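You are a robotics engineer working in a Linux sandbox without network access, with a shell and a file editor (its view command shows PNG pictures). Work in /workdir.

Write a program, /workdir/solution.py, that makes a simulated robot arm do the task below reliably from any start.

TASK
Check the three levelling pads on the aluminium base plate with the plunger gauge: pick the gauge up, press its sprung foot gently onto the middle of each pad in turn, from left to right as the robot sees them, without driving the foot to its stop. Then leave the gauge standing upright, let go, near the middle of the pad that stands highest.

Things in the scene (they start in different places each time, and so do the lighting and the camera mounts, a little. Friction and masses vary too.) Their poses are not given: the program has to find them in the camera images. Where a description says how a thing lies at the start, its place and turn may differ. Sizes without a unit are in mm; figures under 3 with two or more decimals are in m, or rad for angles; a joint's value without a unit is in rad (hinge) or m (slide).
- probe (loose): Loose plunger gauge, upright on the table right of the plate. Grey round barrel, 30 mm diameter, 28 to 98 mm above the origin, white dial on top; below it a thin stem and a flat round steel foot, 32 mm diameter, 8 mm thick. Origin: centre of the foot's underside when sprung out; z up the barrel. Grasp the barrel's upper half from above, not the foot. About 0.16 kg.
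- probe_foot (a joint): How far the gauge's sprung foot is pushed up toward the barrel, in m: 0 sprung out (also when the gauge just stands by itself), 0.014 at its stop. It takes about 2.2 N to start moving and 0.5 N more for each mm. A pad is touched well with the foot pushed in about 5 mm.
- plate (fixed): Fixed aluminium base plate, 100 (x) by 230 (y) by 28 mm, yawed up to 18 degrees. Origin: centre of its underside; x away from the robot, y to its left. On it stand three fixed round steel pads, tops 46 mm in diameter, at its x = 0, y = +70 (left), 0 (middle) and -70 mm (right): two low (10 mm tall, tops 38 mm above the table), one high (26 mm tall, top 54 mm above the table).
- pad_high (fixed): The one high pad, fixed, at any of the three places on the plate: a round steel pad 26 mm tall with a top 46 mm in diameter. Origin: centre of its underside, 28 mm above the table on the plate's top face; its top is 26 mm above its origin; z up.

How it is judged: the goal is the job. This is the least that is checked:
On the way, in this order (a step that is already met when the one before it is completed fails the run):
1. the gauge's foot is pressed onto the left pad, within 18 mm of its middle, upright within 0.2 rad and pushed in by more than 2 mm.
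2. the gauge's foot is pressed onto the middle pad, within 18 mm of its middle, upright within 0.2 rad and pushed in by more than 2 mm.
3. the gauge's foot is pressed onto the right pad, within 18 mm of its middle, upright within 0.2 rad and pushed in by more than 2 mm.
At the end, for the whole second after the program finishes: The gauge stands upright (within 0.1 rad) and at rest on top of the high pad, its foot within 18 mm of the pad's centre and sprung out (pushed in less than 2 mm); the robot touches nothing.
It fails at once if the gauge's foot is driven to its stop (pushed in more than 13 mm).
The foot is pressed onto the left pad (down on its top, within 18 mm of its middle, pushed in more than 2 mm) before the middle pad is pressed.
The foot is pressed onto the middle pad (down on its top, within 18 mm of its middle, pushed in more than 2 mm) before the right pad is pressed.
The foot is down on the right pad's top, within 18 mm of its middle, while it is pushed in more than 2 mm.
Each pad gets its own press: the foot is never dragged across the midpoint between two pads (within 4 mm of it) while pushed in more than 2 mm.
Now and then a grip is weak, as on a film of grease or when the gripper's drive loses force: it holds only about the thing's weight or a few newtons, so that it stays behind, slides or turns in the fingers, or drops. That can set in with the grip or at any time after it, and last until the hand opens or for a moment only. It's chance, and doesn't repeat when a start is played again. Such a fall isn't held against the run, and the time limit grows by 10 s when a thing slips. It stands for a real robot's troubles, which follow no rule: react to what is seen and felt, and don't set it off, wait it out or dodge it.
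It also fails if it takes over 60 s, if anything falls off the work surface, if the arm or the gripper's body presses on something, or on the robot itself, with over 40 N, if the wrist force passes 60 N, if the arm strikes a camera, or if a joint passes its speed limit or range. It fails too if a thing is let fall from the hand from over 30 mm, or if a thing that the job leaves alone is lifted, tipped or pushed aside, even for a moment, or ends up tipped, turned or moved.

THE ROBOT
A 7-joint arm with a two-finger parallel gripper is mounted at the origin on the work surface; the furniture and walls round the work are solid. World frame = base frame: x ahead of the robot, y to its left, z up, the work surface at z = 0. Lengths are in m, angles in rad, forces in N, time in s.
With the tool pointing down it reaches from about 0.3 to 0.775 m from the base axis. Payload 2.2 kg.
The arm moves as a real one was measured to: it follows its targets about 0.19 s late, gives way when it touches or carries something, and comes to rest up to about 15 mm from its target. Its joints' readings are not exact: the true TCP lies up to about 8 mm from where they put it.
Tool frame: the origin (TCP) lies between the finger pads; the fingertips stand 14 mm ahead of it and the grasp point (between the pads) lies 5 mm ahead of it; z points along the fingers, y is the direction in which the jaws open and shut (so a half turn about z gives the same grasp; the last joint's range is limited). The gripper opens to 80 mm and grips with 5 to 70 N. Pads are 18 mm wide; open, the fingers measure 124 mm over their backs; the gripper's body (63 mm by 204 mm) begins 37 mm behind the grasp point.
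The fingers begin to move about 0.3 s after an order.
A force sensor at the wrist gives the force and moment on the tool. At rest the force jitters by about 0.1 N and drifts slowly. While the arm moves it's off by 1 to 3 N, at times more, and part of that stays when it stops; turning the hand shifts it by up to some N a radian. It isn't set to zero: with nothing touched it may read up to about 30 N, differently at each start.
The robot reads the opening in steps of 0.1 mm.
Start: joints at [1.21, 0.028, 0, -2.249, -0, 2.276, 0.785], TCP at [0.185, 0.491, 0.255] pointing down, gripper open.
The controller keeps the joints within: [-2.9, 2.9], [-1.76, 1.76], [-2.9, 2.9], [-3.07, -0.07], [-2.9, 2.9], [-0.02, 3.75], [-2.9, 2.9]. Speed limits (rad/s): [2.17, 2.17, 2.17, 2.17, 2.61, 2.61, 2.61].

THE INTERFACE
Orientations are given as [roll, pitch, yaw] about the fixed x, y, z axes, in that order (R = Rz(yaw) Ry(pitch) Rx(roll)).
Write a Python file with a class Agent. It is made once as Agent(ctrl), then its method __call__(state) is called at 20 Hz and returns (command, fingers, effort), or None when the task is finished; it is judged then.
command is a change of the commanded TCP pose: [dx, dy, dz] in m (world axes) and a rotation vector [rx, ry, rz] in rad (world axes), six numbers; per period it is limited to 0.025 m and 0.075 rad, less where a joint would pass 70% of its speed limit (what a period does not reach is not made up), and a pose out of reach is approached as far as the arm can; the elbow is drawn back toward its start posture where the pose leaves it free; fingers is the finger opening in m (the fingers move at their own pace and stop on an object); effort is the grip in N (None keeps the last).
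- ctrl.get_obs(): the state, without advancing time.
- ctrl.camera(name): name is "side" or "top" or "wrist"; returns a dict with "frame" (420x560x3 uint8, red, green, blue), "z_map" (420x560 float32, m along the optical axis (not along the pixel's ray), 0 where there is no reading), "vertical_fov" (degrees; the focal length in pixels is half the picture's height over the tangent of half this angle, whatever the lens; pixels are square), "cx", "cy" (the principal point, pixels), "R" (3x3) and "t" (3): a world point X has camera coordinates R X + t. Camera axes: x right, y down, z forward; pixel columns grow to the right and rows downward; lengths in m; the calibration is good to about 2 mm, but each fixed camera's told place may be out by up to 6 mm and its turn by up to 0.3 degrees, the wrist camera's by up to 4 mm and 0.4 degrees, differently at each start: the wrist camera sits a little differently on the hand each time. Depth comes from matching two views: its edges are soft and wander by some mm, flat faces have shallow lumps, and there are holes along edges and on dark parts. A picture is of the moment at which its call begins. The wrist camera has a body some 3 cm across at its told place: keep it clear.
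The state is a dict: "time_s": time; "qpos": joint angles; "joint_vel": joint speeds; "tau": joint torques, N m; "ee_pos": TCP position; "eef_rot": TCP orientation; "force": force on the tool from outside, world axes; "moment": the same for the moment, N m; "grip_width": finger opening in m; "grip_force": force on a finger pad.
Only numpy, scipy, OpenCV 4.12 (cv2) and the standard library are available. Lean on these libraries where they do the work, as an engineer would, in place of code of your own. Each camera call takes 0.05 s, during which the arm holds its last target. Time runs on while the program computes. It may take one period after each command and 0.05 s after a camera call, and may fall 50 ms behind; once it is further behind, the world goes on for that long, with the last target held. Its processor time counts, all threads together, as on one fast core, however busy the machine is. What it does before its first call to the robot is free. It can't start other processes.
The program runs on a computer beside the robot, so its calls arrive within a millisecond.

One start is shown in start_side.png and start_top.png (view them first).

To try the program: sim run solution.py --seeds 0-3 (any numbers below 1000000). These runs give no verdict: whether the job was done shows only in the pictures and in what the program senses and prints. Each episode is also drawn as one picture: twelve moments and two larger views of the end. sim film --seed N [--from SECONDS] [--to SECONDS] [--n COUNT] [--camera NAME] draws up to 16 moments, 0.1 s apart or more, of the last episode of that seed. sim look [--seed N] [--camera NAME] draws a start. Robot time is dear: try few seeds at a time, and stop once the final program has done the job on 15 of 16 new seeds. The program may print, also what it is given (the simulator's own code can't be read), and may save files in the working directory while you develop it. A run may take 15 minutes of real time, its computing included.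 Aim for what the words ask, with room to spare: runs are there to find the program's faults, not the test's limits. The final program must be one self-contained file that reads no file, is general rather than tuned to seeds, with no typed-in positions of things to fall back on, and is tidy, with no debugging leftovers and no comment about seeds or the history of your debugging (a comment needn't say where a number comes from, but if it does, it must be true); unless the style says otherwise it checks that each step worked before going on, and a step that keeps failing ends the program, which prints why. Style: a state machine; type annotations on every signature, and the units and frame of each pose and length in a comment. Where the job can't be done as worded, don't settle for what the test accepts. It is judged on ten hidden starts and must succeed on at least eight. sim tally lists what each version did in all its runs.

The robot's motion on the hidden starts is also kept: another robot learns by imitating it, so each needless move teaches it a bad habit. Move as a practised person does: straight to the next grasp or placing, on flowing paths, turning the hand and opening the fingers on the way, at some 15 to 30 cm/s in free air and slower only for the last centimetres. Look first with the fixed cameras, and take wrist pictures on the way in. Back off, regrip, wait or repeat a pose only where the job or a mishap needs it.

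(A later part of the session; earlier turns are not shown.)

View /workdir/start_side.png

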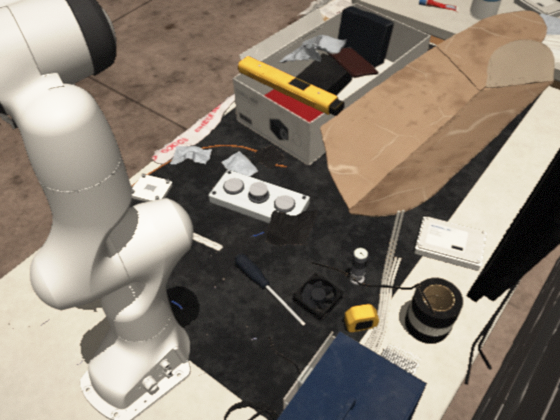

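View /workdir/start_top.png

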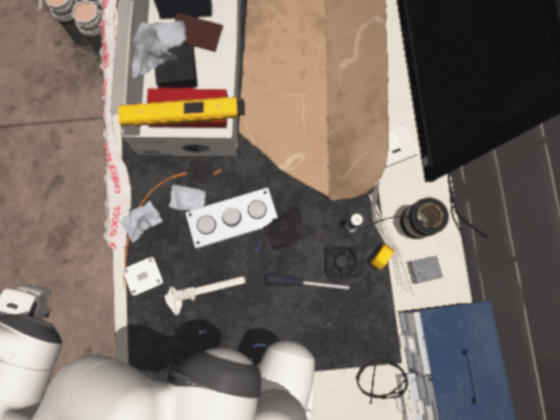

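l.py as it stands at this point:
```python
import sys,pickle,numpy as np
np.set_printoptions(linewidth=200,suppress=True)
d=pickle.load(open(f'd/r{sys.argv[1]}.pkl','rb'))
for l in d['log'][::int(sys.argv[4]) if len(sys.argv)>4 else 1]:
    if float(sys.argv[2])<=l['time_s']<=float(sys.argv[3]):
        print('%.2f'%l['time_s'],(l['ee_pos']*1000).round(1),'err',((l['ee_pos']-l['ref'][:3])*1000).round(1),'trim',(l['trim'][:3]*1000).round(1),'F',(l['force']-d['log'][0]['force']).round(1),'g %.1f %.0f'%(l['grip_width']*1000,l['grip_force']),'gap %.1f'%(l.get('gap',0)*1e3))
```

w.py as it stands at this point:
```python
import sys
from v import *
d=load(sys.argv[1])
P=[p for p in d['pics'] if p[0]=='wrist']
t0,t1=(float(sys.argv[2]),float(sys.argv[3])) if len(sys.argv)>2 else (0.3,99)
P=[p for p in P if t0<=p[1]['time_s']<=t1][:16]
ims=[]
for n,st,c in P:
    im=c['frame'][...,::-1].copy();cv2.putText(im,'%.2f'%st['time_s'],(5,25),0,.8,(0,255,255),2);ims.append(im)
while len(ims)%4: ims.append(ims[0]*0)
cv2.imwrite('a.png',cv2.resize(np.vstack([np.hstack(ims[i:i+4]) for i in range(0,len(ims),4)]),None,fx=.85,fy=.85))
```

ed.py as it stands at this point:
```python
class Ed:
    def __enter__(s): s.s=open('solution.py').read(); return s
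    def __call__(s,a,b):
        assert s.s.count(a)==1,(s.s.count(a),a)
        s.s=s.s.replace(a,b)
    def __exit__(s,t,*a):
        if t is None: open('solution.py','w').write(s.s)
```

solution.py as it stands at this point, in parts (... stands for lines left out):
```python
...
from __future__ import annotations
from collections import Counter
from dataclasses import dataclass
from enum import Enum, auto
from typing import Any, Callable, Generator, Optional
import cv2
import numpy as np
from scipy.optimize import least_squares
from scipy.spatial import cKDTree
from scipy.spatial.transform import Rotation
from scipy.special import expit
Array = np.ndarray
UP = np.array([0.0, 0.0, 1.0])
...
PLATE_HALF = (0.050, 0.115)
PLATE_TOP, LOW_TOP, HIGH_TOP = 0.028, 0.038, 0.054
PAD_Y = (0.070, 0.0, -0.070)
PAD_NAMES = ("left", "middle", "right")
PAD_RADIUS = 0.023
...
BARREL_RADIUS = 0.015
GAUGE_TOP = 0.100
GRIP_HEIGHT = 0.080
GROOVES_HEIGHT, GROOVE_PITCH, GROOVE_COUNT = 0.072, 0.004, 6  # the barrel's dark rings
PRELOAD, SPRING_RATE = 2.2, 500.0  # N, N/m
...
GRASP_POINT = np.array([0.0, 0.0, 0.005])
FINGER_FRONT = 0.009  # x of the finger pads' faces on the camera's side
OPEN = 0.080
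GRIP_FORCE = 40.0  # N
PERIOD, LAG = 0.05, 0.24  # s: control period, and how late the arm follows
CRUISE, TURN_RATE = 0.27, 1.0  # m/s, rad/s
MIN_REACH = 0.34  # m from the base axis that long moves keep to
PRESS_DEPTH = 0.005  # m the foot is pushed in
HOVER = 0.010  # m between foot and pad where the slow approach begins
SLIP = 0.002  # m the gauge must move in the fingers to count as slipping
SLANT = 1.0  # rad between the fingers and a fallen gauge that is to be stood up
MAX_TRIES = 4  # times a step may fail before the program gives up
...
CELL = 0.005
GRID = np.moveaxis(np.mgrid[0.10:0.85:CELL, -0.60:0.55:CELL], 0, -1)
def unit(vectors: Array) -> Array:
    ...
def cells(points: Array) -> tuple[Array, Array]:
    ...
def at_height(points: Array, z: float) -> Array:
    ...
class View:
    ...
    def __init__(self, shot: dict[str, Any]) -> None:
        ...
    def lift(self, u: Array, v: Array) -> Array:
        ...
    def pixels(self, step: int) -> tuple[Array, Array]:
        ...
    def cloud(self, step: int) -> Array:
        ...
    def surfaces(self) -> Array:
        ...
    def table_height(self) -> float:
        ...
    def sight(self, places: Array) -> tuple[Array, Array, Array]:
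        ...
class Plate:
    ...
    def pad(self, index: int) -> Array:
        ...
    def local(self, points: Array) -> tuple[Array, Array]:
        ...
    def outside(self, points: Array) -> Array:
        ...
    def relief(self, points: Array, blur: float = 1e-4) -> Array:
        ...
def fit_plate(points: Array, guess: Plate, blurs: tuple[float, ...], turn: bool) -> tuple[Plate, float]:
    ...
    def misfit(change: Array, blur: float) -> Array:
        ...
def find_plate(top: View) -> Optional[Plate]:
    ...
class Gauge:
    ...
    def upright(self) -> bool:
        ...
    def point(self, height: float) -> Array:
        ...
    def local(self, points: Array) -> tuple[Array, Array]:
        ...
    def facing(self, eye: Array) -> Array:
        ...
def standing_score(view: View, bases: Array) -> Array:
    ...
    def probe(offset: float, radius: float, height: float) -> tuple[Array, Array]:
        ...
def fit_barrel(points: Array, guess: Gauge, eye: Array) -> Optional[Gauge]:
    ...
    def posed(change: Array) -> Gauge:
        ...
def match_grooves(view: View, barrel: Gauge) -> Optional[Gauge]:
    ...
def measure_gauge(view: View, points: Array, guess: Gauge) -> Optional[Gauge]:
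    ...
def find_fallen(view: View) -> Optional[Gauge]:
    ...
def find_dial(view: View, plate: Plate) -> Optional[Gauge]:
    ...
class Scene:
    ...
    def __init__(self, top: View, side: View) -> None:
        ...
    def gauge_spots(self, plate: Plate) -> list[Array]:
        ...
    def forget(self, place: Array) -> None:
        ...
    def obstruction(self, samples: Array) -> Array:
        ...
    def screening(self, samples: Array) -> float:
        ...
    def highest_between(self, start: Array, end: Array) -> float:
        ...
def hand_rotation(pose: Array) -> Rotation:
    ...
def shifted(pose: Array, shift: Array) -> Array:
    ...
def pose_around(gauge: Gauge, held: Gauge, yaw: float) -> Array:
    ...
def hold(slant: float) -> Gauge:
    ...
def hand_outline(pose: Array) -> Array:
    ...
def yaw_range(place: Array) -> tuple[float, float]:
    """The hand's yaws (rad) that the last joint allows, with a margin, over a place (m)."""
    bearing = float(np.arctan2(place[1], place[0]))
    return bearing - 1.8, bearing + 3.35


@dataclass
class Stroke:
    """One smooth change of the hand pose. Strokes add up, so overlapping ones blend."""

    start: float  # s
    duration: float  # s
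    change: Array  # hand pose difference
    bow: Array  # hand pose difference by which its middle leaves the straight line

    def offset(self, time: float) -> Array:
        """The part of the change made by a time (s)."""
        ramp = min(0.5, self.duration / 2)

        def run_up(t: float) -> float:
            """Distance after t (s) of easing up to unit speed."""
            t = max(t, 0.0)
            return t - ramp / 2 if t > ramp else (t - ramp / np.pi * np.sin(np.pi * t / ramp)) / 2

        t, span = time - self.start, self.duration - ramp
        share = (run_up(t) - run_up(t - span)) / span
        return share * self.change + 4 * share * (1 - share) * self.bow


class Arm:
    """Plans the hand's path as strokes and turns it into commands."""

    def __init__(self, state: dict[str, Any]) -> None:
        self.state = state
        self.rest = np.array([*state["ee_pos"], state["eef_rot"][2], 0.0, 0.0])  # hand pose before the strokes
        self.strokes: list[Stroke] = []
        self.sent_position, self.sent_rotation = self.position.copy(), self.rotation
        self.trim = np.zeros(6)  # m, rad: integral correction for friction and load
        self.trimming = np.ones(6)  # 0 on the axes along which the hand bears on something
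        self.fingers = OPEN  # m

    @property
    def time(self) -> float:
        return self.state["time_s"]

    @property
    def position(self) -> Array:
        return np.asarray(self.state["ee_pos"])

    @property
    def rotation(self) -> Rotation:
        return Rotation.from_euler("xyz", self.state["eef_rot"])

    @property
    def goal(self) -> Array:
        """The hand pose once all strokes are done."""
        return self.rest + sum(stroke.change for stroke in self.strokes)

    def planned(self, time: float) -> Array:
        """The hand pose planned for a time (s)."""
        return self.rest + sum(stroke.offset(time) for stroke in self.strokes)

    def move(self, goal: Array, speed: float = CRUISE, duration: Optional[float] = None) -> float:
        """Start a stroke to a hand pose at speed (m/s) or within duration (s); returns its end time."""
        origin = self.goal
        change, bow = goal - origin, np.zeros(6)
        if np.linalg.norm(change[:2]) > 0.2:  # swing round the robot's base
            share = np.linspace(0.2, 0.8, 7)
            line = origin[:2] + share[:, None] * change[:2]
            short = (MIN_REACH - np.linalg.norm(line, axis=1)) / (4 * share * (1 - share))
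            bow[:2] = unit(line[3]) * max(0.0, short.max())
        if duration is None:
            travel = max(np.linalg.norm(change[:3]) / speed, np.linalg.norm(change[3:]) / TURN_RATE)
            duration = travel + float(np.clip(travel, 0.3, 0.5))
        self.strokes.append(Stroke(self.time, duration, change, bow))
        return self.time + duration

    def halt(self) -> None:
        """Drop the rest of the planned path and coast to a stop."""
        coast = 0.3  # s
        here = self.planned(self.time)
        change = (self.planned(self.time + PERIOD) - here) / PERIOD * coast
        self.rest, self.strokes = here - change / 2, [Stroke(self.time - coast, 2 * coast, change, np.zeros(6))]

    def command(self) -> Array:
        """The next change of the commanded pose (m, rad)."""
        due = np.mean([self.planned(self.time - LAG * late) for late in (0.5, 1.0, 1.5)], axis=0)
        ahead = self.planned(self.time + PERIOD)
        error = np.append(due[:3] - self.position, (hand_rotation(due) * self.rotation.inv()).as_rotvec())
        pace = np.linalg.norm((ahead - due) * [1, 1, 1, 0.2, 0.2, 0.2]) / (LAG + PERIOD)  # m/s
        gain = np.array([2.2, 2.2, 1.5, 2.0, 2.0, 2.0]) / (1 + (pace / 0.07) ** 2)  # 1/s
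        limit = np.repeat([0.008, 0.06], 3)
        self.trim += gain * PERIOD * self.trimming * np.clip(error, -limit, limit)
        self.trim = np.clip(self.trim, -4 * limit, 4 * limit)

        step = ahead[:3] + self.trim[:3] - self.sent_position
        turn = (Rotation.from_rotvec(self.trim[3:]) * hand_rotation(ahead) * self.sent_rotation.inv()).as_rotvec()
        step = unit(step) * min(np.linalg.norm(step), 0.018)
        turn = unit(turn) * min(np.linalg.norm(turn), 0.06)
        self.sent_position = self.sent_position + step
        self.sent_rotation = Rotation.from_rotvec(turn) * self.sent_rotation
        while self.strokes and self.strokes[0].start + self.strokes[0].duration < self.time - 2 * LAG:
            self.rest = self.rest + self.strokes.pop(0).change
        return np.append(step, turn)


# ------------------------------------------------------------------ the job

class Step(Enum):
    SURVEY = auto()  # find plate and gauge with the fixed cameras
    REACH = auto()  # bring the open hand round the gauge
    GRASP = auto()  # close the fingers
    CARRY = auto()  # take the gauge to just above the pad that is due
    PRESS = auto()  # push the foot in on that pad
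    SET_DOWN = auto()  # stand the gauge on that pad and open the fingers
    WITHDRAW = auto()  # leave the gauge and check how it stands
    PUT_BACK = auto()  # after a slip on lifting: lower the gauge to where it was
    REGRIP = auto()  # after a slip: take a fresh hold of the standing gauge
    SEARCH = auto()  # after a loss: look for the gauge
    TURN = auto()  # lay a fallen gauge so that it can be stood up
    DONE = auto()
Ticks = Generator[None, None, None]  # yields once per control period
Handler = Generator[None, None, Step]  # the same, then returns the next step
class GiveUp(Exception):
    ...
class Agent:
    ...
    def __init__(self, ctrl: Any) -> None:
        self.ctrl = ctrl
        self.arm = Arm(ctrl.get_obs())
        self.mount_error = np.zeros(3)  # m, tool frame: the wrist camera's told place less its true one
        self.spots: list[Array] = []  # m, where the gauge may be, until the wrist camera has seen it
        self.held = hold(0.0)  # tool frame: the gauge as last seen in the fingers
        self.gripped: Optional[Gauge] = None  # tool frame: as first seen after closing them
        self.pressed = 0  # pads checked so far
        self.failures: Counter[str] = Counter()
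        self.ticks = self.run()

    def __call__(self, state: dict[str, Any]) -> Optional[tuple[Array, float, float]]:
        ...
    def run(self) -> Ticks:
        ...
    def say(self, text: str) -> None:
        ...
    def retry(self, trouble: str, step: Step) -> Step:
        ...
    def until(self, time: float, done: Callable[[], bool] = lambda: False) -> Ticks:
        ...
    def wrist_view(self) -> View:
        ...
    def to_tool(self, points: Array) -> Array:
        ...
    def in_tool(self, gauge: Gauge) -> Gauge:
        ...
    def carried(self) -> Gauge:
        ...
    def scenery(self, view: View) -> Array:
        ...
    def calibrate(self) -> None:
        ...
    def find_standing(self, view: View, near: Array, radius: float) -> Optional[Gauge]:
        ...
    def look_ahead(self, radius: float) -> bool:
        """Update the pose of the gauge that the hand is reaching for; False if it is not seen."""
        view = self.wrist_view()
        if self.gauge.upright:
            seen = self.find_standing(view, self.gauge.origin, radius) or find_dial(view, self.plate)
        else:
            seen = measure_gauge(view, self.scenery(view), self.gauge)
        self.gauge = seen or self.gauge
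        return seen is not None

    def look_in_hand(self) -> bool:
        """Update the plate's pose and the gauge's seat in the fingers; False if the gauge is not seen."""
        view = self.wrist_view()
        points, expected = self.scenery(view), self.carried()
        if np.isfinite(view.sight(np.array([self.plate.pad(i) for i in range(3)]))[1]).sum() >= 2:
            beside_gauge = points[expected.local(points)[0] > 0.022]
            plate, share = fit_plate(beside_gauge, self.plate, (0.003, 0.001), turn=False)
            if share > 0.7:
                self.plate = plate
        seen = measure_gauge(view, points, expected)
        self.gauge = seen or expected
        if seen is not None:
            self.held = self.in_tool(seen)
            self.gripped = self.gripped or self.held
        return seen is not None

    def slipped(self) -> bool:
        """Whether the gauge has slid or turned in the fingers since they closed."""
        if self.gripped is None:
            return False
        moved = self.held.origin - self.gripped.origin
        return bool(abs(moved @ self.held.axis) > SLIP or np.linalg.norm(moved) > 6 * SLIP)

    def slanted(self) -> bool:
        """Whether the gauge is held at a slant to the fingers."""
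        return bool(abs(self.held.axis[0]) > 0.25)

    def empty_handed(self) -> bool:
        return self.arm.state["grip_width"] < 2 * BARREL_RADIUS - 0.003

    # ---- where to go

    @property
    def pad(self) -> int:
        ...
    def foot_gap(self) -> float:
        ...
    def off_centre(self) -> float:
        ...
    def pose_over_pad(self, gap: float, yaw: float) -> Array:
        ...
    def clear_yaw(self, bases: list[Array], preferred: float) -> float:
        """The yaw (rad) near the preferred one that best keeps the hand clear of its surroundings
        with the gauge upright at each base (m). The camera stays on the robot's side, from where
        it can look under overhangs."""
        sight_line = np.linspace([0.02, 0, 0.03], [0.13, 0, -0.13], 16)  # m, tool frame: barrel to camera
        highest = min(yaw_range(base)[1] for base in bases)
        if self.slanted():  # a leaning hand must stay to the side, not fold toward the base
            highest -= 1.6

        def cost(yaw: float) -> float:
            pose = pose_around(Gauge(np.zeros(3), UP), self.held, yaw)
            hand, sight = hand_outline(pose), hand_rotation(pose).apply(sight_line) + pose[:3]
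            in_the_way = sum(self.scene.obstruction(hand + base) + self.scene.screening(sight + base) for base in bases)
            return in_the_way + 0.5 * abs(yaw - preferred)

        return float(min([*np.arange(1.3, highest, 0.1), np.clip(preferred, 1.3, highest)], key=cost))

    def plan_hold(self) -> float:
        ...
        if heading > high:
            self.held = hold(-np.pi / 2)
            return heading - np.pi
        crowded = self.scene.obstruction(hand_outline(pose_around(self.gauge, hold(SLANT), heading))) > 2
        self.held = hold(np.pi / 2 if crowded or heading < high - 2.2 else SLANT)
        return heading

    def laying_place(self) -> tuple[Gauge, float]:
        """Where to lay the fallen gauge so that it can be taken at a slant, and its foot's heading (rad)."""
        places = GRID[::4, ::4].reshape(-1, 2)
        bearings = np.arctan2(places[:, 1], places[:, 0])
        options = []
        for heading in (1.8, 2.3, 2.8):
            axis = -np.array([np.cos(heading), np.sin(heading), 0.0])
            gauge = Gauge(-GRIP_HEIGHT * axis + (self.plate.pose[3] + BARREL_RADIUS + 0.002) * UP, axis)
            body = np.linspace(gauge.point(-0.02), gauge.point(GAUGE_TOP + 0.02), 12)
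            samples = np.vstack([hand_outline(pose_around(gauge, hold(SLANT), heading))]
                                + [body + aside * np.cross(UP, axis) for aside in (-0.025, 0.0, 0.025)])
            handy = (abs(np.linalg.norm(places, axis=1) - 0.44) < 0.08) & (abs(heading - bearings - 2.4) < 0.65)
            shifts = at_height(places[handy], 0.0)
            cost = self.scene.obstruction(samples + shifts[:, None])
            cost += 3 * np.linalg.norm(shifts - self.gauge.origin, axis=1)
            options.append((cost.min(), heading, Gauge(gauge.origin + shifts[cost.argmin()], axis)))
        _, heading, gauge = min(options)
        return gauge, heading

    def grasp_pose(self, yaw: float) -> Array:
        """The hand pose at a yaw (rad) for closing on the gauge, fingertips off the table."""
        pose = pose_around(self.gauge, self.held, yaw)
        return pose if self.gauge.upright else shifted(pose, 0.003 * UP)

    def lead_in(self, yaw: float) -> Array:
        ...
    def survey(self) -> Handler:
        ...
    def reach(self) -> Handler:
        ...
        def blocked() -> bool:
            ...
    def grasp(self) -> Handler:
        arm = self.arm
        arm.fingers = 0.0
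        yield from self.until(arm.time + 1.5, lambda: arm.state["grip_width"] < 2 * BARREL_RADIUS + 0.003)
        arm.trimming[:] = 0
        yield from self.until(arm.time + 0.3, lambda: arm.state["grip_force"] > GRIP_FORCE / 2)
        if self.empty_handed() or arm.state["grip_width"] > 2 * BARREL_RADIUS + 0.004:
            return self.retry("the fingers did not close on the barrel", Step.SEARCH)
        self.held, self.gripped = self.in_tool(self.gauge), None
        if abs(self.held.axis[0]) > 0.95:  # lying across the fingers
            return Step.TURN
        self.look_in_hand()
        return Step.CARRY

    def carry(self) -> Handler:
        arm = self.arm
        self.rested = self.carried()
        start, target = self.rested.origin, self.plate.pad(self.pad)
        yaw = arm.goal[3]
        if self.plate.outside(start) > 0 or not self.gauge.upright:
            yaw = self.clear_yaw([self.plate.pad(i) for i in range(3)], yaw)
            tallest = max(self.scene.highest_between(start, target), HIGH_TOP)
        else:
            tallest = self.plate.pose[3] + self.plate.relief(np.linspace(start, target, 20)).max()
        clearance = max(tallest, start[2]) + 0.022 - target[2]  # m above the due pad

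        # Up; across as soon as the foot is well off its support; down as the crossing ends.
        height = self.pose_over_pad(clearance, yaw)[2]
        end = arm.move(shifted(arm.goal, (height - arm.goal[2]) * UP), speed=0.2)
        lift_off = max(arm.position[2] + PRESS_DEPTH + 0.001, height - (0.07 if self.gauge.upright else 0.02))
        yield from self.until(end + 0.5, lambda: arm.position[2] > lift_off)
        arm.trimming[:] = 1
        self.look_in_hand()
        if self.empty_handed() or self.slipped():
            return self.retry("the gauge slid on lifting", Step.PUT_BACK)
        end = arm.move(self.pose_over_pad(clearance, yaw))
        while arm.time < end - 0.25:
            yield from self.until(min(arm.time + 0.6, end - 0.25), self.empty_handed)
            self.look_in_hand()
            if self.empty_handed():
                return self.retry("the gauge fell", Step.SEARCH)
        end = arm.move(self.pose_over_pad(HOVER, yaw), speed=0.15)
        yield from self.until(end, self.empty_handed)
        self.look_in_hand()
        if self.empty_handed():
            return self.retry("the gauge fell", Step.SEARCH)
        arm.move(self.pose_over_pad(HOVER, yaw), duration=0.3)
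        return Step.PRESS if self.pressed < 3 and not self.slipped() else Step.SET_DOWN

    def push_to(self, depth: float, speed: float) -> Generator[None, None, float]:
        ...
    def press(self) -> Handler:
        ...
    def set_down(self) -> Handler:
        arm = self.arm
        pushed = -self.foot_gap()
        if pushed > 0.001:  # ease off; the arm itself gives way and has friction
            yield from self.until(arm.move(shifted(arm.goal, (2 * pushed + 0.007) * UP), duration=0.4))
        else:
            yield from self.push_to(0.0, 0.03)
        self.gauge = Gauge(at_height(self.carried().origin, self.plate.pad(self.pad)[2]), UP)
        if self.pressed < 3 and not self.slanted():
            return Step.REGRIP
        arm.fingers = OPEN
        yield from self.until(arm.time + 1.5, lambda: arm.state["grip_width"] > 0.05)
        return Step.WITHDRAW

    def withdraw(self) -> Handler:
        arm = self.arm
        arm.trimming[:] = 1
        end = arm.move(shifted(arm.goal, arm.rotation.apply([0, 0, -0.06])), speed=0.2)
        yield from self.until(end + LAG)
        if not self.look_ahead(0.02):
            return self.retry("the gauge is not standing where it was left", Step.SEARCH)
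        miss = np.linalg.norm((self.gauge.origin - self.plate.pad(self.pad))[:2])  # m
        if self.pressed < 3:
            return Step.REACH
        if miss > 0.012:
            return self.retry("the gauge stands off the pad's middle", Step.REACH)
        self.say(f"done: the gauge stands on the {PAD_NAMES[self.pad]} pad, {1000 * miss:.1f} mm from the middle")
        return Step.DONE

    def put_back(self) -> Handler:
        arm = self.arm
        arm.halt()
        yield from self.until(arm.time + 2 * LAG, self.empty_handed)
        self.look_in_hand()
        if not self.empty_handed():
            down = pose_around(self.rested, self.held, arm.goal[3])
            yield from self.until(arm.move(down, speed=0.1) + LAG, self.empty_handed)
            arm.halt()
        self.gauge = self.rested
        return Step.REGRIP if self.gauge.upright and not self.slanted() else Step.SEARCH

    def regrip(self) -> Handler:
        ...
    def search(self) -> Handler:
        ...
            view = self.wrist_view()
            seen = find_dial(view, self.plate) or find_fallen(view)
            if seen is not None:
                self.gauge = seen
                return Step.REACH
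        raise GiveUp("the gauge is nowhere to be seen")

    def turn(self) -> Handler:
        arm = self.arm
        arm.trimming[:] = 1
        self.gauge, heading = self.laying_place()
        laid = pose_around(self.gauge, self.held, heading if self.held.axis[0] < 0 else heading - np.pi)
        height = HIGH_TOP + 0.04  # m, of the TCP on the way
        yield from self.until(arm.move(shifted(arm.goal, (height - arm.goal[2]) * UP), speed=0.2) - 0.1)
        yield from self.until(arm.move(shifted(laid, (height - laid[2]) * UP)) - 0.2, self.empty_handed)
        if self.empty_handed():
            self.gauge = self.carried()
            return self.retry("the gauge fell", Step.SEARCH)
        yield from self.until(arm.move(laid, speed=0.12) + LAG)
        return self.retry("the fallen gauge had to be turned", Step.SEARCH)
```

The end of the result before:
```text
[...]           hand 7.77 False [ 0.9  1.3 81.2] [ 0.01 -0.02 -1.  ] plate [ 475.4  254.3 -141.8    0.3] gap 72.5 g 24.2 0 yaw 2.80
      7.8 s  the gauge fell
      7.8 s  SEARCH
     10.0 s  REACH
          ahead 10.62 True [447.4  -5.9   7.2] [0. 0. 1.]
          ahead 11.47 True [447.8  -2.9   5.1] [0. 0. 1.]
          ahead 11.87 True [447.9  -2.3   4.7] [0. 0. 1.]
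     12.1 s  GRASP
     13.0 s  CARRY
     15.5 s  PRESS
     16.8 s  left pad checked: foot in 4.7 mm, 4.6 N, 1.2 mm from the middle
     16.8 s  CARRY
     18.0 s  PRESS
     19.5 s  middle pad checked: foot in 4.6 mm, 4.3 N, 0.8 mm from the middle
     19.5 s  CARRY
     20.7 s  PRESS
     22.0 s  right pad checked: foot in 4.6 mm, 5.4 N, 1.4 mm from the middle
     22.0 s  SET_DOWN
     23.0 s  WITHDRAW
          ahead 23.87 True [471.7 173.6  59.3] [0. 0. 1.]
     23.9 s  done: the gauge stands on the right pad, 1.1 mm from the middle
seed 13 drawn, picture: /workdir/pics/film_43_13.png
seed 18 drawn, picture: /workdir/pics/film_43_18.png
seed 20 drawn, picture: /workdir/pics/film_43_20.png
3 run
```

```bash
cd /workdir; awk '/^seed 13:/,/^seed 18:/' o.txt | sed -n '/24.8 s/,/giving/p'; python3 l.py 13 25.6 27 3;python3 l.py 13 38.8 42 2; python3 w.py 20 7.4 20; cp a.png b.png; python3 w.py 13 24.5 44
```

View /workdir/a.png

View /workdir/b.png

```text
     24.8 s  GRASP
          hand 25.69 True [66.4 -2.5 54.5] [-0.84  0.03 -0.54] plate [538.8  55.9 -71.6   4.5] gap -38.2 g 29.4 27 yaw 2.80
     25.7 s  CARRY
          hand 26.84 True [58.4  1.7 64.3] [-0.77 -0.02 -0.64] plate [538.8  55.9 -71.6   4.5] gap 68.1 g 28.7 40 yaw 2.80
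     26.8 s  the gauge slid on lifting
     26.8 s  PUT_BACK
          hand 27.34 True [58.   1.5 64.7] [-0.76 -0.02 -0.64] plate [538.8  55.9 -71.6   4.5] gap 76.8 g 28.7 40 yaw 2.80
     29.4 s  SEARCH
     32.5 s  REACH
          ahead 33.24 True [337.6 165.5  21.4] [ 0.93 -0.36 -0.04]
          ahead 34.54 True [336.4 164.6  20.5] [ 0.93 -0.35 -0.04]
          ahead 34.94 True [336.7 165.3  20.4] [ 0.94 -0.35 -0.04]
     35.0 s  GRASP
          hand 35.89 True [66.2 -2.  54.3] [-0.84  0.02 -0.54] plate [538.8  55.9 -71.6   4.5] gap -38.2 g 29.4 24 yaw 2.78
     35.9 s  CARRY
          hand 37.04 True [65.6 -1.8 55.3] [-0.83  0.02 -0.56] plate [538.8  55.9 -71.6   4.5] gap 79.7 g 29.1 40 yaw 2.78
          hand 37.64 True [65.6 -1.3 55.3] [-0.83  0.02 -0.56] plate [538.8  55.9 -71.6   4.5] gap 80.8 g 29.1 40 yaw 1.72
          hand 38.24 True [66.  -1.4 55.1] [-0.83  0.02 -0.55] plate [541.9  53.5 -71.6   5.6] gap 52.3 g 29.1 40 yaw 1.72
          hand 38.84 True [66.2 -1.5 54.7] [-0.84  0.02 -0.55] plate [544.3  56.9 -71.6   5.8] gap 21.5 g 29.1 40 yaw 1.72
          hand 39.09 True [66.4 -1.5 54.5] [-0.84  0.02 -0.54] plate [544.8  56.5 -71.6   6.3] gap 14.6 g 29.1 40 yaw 1.72
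          hand 39.49 True [66.5 -1.5 54.4] [-0.84  0.02 -0.54] plate [544.6  60.3 -71.6   5.5] gap 9.5 g 29.1 40 yaw 1.72
     39.5 s  PRESS
          hand 40.54 True [66.8 -1.7 53.8] [-0.84  0.02 -0.54] plate [544.4  61.1 -71.6   4.9] gap 0.1 g 29.1 40 yaw 1.72
     40.5 s  the press on the left pad was too light
     40.5 s  PRESS
          hand 41.54 True [66.2 -1.7 54.8] [-0.84  0.02 -0.55] plate [544.2  61.4 -71.6   5.1] gap -1.3 g 29.1 40 yaw 1.72
     41.5 s  the press on the left pad was too light
     41.5 s  PRESS
          hand 42.39 True [66.2 -1.7 54.8] [-0.84  0.02 -0.55] plate [544.3  61.2 -71.6   5. ] gap -2.0 g 29.1 40 yaw 1.72
     42.4 s  the press on the left pad was too light
     42.4 s  PRESS
          hand 43.54 True [65.8 -1.5 55. ] [-0.83  0.02 -0.55] plate [544.1  61.4 -71.6   4.9] gap -1.9 g 29.1 40 yaw 1.72
     43.5 s  giving up: the press on the left pad was too light, 4 times
25.69 [416.8 137.3  26.5] err [3.2 1.7 2.3] trim [ 4.2 -4.  -7.5] F [ 5.8 -4.9 -0.3] g 29.4 27 gap -38.2
25.89 [416.8 137.2  26.5] err [3.2 1.7 2.2] trim [ 4.2 -4.  -7.5] F [ 5.5 -5.3 -0.5] g 29.1 40 gap -38.2
26.04 [416.8 137.3  26.7] err [3.2 1.8 1.5] trim [ 4.2 -4.  -7.5] F [ 5.7 -5.2 -2.7] g 29.1 40 gap -38.0
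26.19 [418.9 138.   30.5] err [ 5.3  2.5 -4. ] trim [ 4.2 -4.  -7.5] F [ 5.4 -5.2 -4.8] g 29.1 40 gap -34.8
26.34 [422.1 139.2  48.6] err [ 8.5  3.6 -8.1] trim [ 4.2 -4.  -7.5] F [ 6.2 -4.6 -3.7] g 28.7 40 gap -16.8
26.49 [425.  140.1  79.6] err [11.4  4.5 -6.7] trim [ 4.2 -4.  -7.5] F [ 6.3 -4.4 -4.2] g 28.7 40 gap 14.3
26.64 [426.3 140.3 113.2] err [12.7  4.8 -3. ] trim [ 4.2 -4.  -7.5] F [ 6.  -4.8 -3.4] g 28.7 40 gap 47.8
26.79 [426.  140.1 140.4] err [12.3  4.6 -3.3] trim [ 4.2 -4.  -7.5] F [ 6.  -5.6 -2.8] g 28.7 40 gap 74.5
26.99 [424.  139.7 155.9] err [10.4  4.1 -8.1] trim [ 1.6 -5.4 -5.7] F [ 5.7 -5.  -2.7] g 28.7 40 gap 76.9
38.84 [505.2 132.  161.4] err [-4.6 -3.4 -2.6] trim [ 0.8 -4.9 -4.8] F [ 1.3  0.3 -1.9] g 29.1 40 gap 21.5
38.99 [514.4 133.4 160.1] err [-6.4 -1.9 -3.9] trim [ 1.  -4.8 -4.7] F [ 0.6  2.2 -2.9] g 29.1 40 gap 16.6
39.09 [520.4 133.8 159.9] err [-7.7 -1.4 -4.2] trim [ 1.3 -4.8 -4.6] F [ 0.9  3.2 -2.3] g 29.1 40 gap 14.6
39.24 [529.4 133.2 159.7] err [-7.7 -1.9 -4.3] trim [ 1.9 -4.6 -4.4] F [-0.8  2.7 -2.5] g 29.1 40 gap 13.6
39.34 [533.2 134.  158.1] err [-7.4 -1.1 -5.9] trim [ 2.9 -4.4 -3.9] F [-0.1  2.9 -4.2] g 29.1 40 gap 12.0
39.44 [537.  134.4 156. ] err [-5.9 -0.8 -6.8] trim [ 4.  -4.2 -3.2] F [-0.7  2.  -3.9] g 29.1 40 gap 9.9
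39.59 [542.7 134.2 152.6] err [-4.8 -1.4 -2.5] trim [ 5.  -4.  -3.2] F [-0.1  2.7 -4.3] g 29.1 40 gap 7.5
39.69 [545.3 134.  151.5] err [-3.1 -1.6  1. ] trim [ 5.6 -3.7 -3.2] F [-0.5  2.9 -3.5] g 29.1 40 gap 6.4
39.79 [547.  134.9 150.6] err [-1.4 -1.   3.7] trim [ 6.  -3.3 -3.2] F [-0.6  2.5 -3.1] g 29.1 40 gap 5.5
39.89 [547.9 136.8 148.6] err [-0.4 -1.1  5.6] trim [ 6.1 -3.  -3.2] F [-0.3  3.3 -3.2] g 29.1 40 gap 3.6
39.99 [548.2 138.3 145.6] err [-0.1 -1.2  5.4] trim [ 6.1 -2.9 -3.2] F [-1.4  3.3 -1.1] g 29.1 40 gap 0.6
40.09 [548.5 139.  144.2] err [ 0.2 -0.6  5.8] trim [ 6.1 -2.9 -3.2] F [-0.9  3.  -0.2] g 29.1 40 gap -0.7
40.19 [548.7 139.3 144.1] err [ 0.4 -0.3  6.7] trim [ 6.1 -2.9 -3.2] F [-2.7  3.   1.2] g 29.1 40 gap -0.8
40.29 [548.8 139.3 144. ] err [ 0.5 -0.3  7.7] trim [ 6.1 -2.9 -3.2] F [-2.7  2.8  1.7] g 29.1 40 gap -0.7
40.39 [548.8 139.2 144.1] err [ 0.6 -0.3  8.7] trim [ 6.1 -2.9 -3.2] F [-2.9  3.   1.5] g 29.1 40 gap -0.7
40.49 [548.9 139.2 144.2] err [ 0.6 -0.4  8.8] trim [ 6.1 -2.9 -3.2] F [-3.3  2.9  1.8] g 29.1 40 gap -0.6
40.64 [549.  139.1 144.3] err [ 0.7 -0.5 11. ] trim [ 6.1 -2.9 -3.2] F [-3.1  3.   1.7] g 29.1 40 gap 0.2
40.74 [548.9 139.1 144.2] err [ 0.6 -0.4 13. ] trim [ 6.1 -2.9 -3.2] F [-3.2  3.1  2.1] g 29.1 40 gap 0.2
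40.84 [548.8 139.3 144.1] err [ 0.5 -0.2 15. ] trim [ 6.1 -2.9 -3.2] F [-3.4  3.4  2.9] g 29.1 40 gap 0.1
40.94 [548.7 139.5 144. ] err [ 0.4 -0.  16.8] trim [ 6.1 -2.9 -3.2] F [-3.3  3.3  4. ] g 29.1 40 gap -0.1
41.04 [548.5 139.8 143.8] err [ 0.3  0.2 18.6] trim [ 6.1 -2.9 -3.2] F [-4.   3.3  4.4] g 29.1 40 gap -0.2
41.14 [548.4 140.  143.7] err [ 0.1  0.4 20.3] trim [ 6.1 -2.9 -3.2] F [-4.2  3.6  5.2] g 29.1 40 gap -0.3
41.24 [548.3 140.2 143.6] err [ 0.   0.6 21.7] trim [ 6.1 -2.9 -3.2] F [-4.5  3.3  6.1] g 29.1 40 gap -0.5
41.34 [548.2 140.3 143.4] err [-0.1  0.8 22.5] trim [ 6.1 -2.9 -3.2] F [-5.2  3.3  7. ] g 29.1 40 gap -0.7
41.44 [548.1 140.5 143.2] err [-0.2  0.9 22.8] trim [ 6.1 -2.9 -3.2] F [-5.7  3.3  7.5] g 29.1 40 gap -0.9
41.54 [548.  140.7 143. ] err [-0.2  1.1 23.4] trim [ 6.1 -2.9 -3.2] F [-6.   2.9  7.8] g 29.1 40 gap -1.3
41.69 [547.9 140.9 142.8] err [-0.3  1.3 24.6] trim [ 6.1 -2.9 -3.2] F [-6.6  3.   8.2] g 29.1 40 gap -1.5
41.79 [547.9 141.  142.7] err [-0.3  1.4 25.8] trim [ 6.1 -2.9 -3.2] F [-7.3  2.6  9. ] g 29.1 40 gap -1.7
41.89 [547.9 141.1 142.5] err [-0.4  1.5 27. ] trim [ 6.1 -2.9 -3.2] F [-7.9  2.7  9.8] g 29.1 40 gap -1.8
41.99 [547.9 141.2 142.4] err [-0.4  1.6 28.1] trim [ 6.1 -2.9 -3.2] F [-8.7  2.3 10.6] g 29.1 40 gap -1.9
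```

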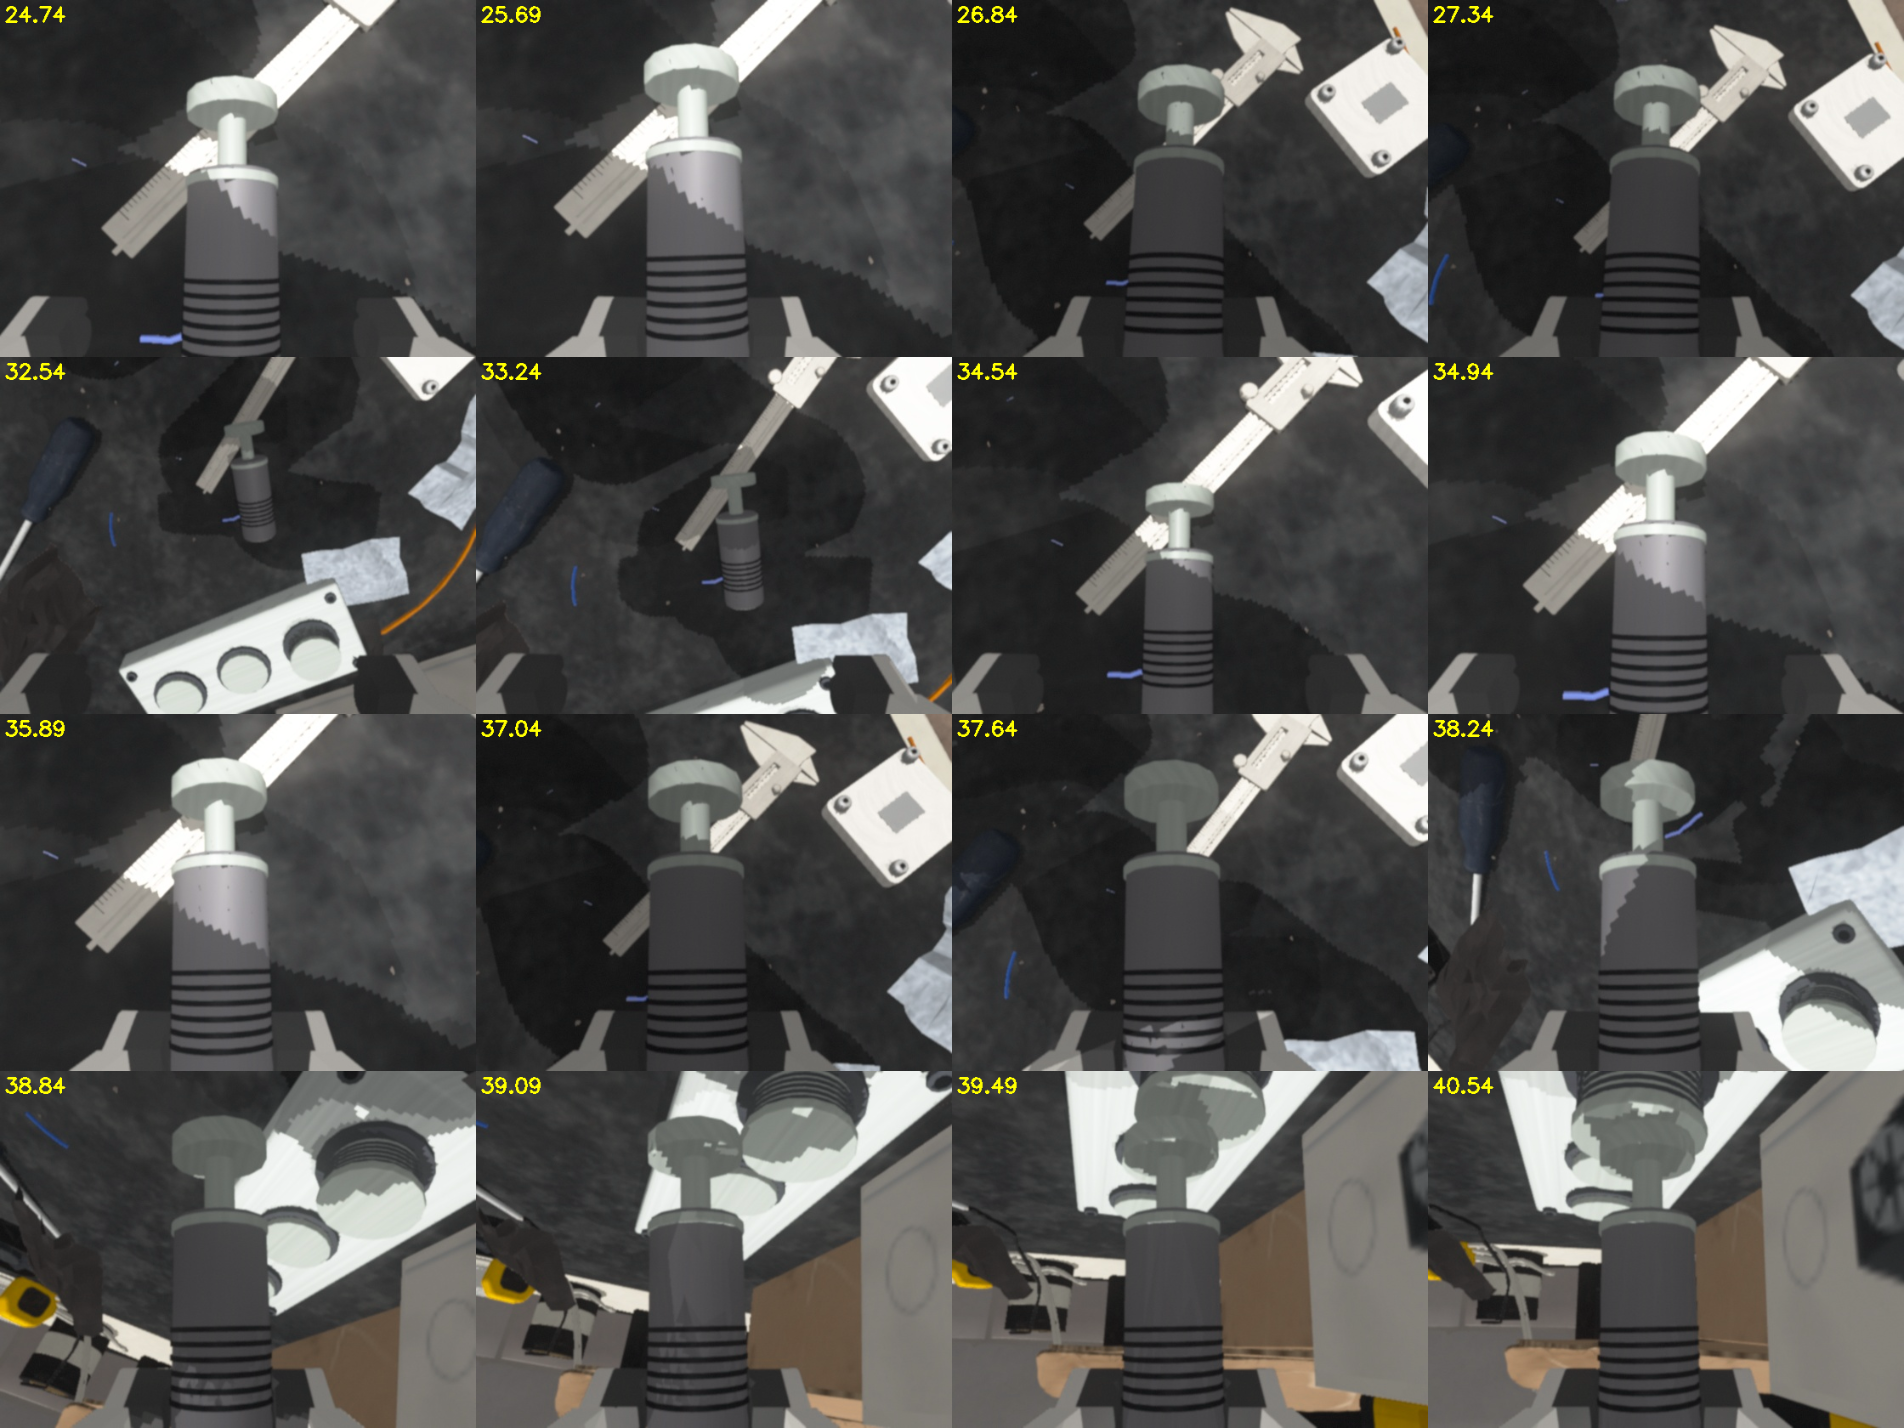

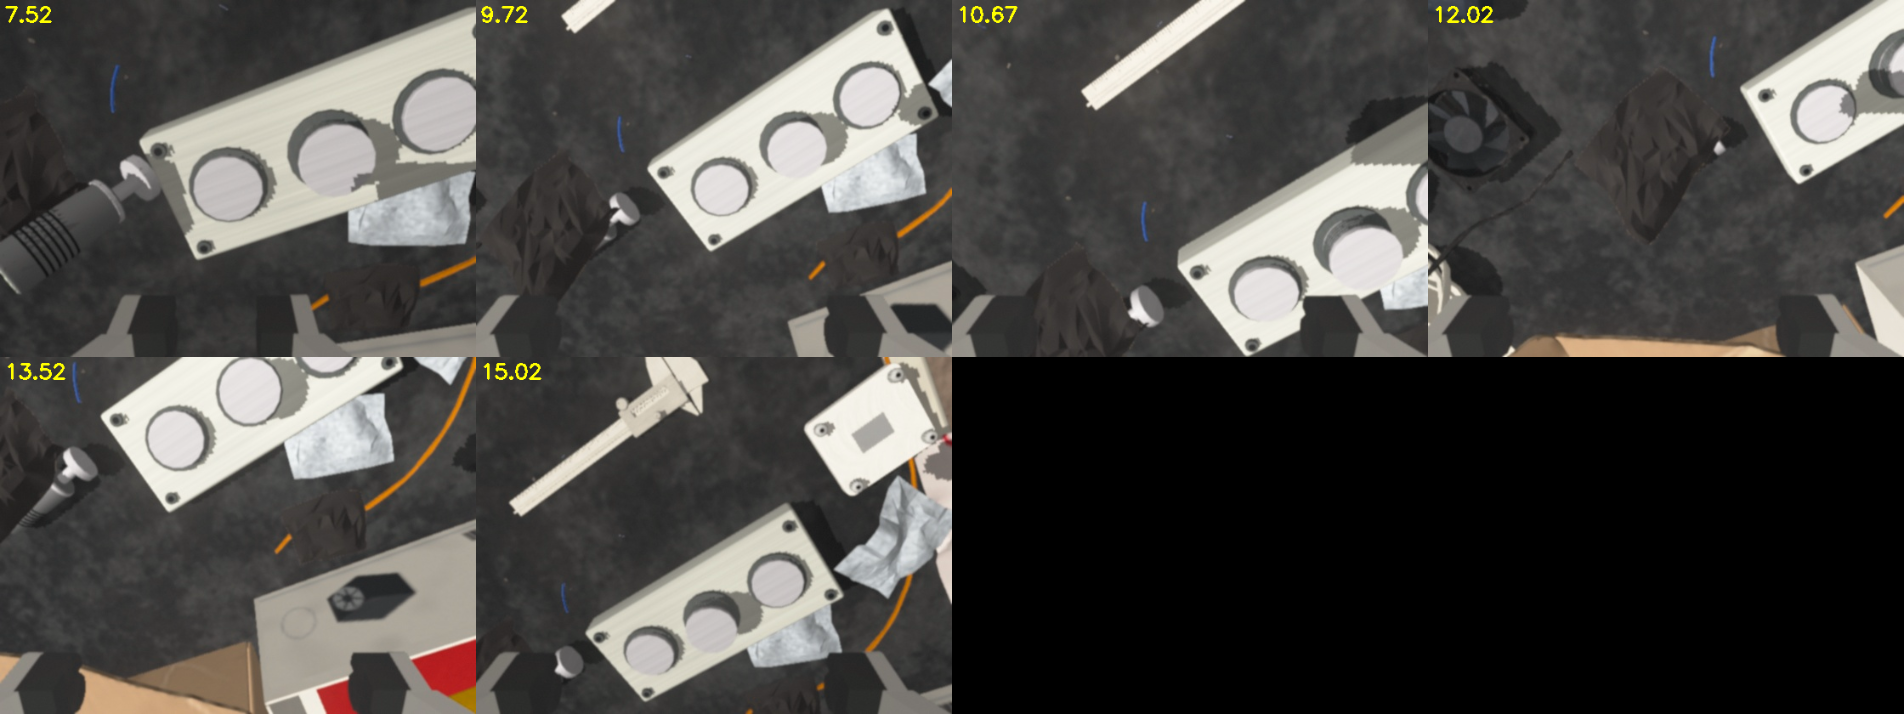

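```bash
cd /workdir; python3 - <<'E'
from ed import Ed
with Ed() as rep:
    a=rep.s.index("    def laying_place");b=rep.s.index("    def grasp_pose")
    rep.s=rep.s[:a]+'''    def clear_place(self, gauge: Gauge, held: Gauge, yaw: float, turns: tuple[float, float]) -> tuple[float, Gauge]:
        """Shift a gauge pose given at the origin to nearby clear table, with room for the hand holding
        it so (tool frame) at a yaw (rad) that is within turns (rad) of the place's bearing.
        Returns the cost of the best place and the pose there."""
        places = at_height(GRID[::4, ::4].reshape(-1, 2), self.table)
        turn = yaw - np.arctan2(places[:, 1], places[:, 0])
        places = places[(abs(np.linalg.norm(places, axis=1) - 0.43) < 0.07) & (turn > turns[0]) & (turn < turns[1])]
        axis = np.linspace(gauge.point(-0.02), gauge.point(GAUGE_TOP + 0.02), 12)
        body = [axis + [x, y, 0] for x in (-0.025, 0, 0.025) for y in (-0.025, 0, 0.025)]
        samples = np.vstack([hand_outline(pose_around(gauge, held, yaw)), *body])
        cost = self.scene.obstruction(samples + places[:, None]) + 3 * np.linalg.norm(places - self.arm.position, axis=1)
        return float(cost.min()), Gauge(gauge.origin + places[cost.argmin()], gauge.axis)

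    def righting_goal(self) -> tuple[Gauge, float]:
        """The fallen gauge's next pose and the hand's yaw (rad) for it: standing if it is held at
        a slant, else lying so that it can be taken at a slant."""
        options = []
        if abs(self.held.axis[0]) < 0.95:
            for yaw in (1.2, 1.5, 1.8):
                options.append((*self.clear_place(Gauge(-0.002 * UP, UP), self.held, yaw, (1.1, 1.7)), yaw))
        else:
            for heading in (1.8, 2.3, 2.8):
                axis = -np.array([np.cos(heading), np.sin(heading), 0.0])
                lying = Gauge((BARREL_RADIUS + 0.001) * UP - GRIP_HEIGHT * axis, axis)
                yaw = heading if self.held.axis[0] < 0 else heading - np.pi
                options.append((*self.clear_place(lying, hold(SLANT), heading, (1.7, 3.0)), yaw))
        return min(options, key=lambda option: option[0])[1:]

'''+rep.s[b:]
    rep('''        if self.slanted():  # a leaning hand must stay to the side, not fold toward the base
            highest -= 1.6
''','')
    rep('''    def slanted(self) -> bool:
        """Whether the gauge is held at a slant to the fingers."""
        return bool(abs(self.held.axis[0]) > 0.25)

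''','')
    rep("if self.pressed < 3 and not self.slanted():","if self.pressed < 3:")
    rep('''        self.gauge = self.rested
        return Step.REGRIP if self.gauge.upright and not self.slanted() else Step.SEARCH''','''        self.gauge = self.rested
        return Step.REGRIP''')
    rep('''        if abs(self.held.axis[0]) > 0.95:  # lying across the fingers
            return Step.TURN
''','''        if not self.gauge.upright:
            return Step.RIGHT
''')
    rep("    TURN = auto()  # lay a fallen gauge so that it can be stood up","    RIGHT = auto()  # stand a fallen gauge up, or first turn it so that it can be")
    rep("if self.plate.outside(start) > 0 or not self.gauge.upright:","if self.plate.outside(start) > 0:")
    rep("height - (0.07 if self.gauge.upright else 0.02))","height - 0.07)")
    rep('''        if self.pressed < 3:
            return Step.REACH
        if miss''','''        if miss''')
    rep('''        self.pressed = 0 ''','''        self.table = 0.0  # m, the table's z as the wrist camera saw it when searching
        self.pressed = 0 ''')
    rep('''                self.gauge = seen
                return Step.REACH''','''                self.gauge, self.table = seen, view.table_height()
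                return Step.REACH''')
    a=rep.s.index("    def turn(self)")
    rep.s=rep.s[:a]+'''    def right(self) -> Handler:
        arm = self.arm
        arm.trimming[:] = 1
        goal, yaw = self.righting_goal()
        clearance = (HIGH_TOP + 0.02) * UP  # m
        yield from self.until(arm.move(shifted(arm.goal, clearance), speed=0.2) - 0.1)
        yield from self.until(arm.move(shifted(pose_around(goal, self.held, yaw), clearance)), self.empty_handed)
        self.look_in_hand()
        if self.empty_handed():
            return self.retry("the gauge fell", Step.SEARCH)
        yield from self.until(arm.move(pose_around(goal, self.held, yaw), speed=0.1) + 2 * LAG)
        self.gauge = goal
        return self.retry("the gauge had to be righted", Step.SEARCH)
'''
E
bash god.sh 13,21 1.5 | grep -v -E "KEY|hand .* True|CARRY|PRESS"
```

```text
seed 13: ran (50.12 s, 0.37 s of it while the program computed)
  peaks (forces smoothed over 0.04 s; joint_speed as a share of its limit): {'wrist_N': 4.0, 'joint_speed': 0.66}
  printed:
      0.0 s  SURVEY
      0.3 s  REACH
          ahead 2.94 True [ 411.9 -178.4    4.3] [0. 0. 1.]
          ahead 3.74 True [ 413.1 -176.7    3.9] [0. 0. 1.]
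          ahead 4.14 True [ 414.2 -176.     4.1] [0. 0. 1.]
      4.4 s  GRASP
          hand 7.49 False [ 1.3  0.4 85.7] [ 0.   -0.01 -1.  ] plate [538.8  55.8 -71.6   4.5] gap 55.4 g 24.2 0 yaw 2.70
      7.5 s  the gauge fell
      7.5 s  SEARCH
      9.5 s  REACH
          ahead 12.24 True [447.7  32.3  18.9] [-1.    0.03 -0.02]
          ahead 13.54 True [447.2  33.4  18.6] [-1.    0.02 -0.02]
          ahead 13.94 True [447.   33.7  18.3] [-1.    0.03 -0.01]
     14.0 s  GRASP
     14.9 s  RIGHT
     20.1 s  the gauge had to be righted
     20.1 s  SEARCH
     22.5 s  REACH
          ahead 23.24 True [313.8 129.1  16.8] [ 0.66 -0.75  0.01]
          ahead 24.54 True [312.  128.9  16.5] [ 0.67 -0.74  0.  ]
          ahead 24.94 True [313.2 130.3  16.5] [ 0.66 -0.75  0.  ]
     25.0 s  GRASP
     25.9 s  RIGHT
     30.5 s  the gauge had to be righted
     30.5 s  SEARCH
     34.0 s  REACH
          ahead 34.34 True [379.7  56.7   5. ] [0. 0. 1.]
          ahead 35.19 True [378.5  60.3   3.6] [0. 0. 1.]
          ahead 35.59 True [378.7  60.9   3.3] [0. 0. 1.]
     35.7 s  GRASP
     39.6 s  left pad checked: foot in 4.7 mm, 4.6 N, 1.8 mm from the middle
     42.2 s  middle pad checked: foot in 4.7 mm, 4.7 N, 1.7 mm from the middle
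     44.8 s  right pad checked: foot in 4.8 mm, 5.1 N, 1.7 mm from the middle
     46.4 s  SET_DOWN
     47.7 s  WITHDRAW
          ahead 48.54 True [542.  124.8  59.3] [0. 0. 1.]
     48.5 s  done: the gauge stands on the left pad, 2.1 mm from the middle
seed 21: ran (24.56 s, 0.26 s of it while the program computed)
  peaks (forces smoothed over 0.04 s; joint_speed as a share of its limit): {'wrist_N': 4.08, 'joint_speed': 0.66}
  printed:
      0.0 s  SURVEY
      0.3 s  REACH
          ahead 3.01 True [ 409.4 -207.7    3.8] [0. 0. 1.]
          ahead 3.86 True [ 410.9 -205.9    3.3] [0. 0. 1.]
          ahead 4.26 True [ 411.7 -205.     3.3] [0. 0. 1.]
      4.6 s  GRASP
          hand 7.61 False [ 1.3  0.1 85.2] [ 0. -0. -1.] plate [ 524.4  155.1 -166.7    3. ] gap 71.7 g 24.2 0 yaw 2.80
      7.6 s  the gauge fell
      7.6 s  SEARCH
      9.9 s  REACH
          ahead 10.16 True [476.9  25.8   5.5] [0. 0. 1.]
          ahead 11.01 True [476.9  28.8   3.3] [0. 0. 1.]
          ahead 11.41 True [476.9  29.3   2.9] [0. 0. 1.]
     11.7 s  GRASP
     15.8 s  left pad checked: foot in 4.7 mm, 4.8 N, 1.7 mm from the middle
     18.7 s  middle pad checked: foot in 4.8 mm, 5.0 N, 1.3 mm from the middle
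     21.2 s  right pad checked: foot in 4.9 mm, 5.3 N, 2.2 mm from the middle
     21.2 s  SET_DOWN
     22.2 s  WITHDRAW
          ahead 23.06 True [513.8  88.   57. ] [0. 0. 1.]
     23.1 s  done: the gauge stands on the right pad, 2.4 mm from the middle
seed 13 drawn, picture: /workdir/pics/film_45_13.png
seed 21 drawn, picture: /workdir/pics/film_45_21.png
2 run
```

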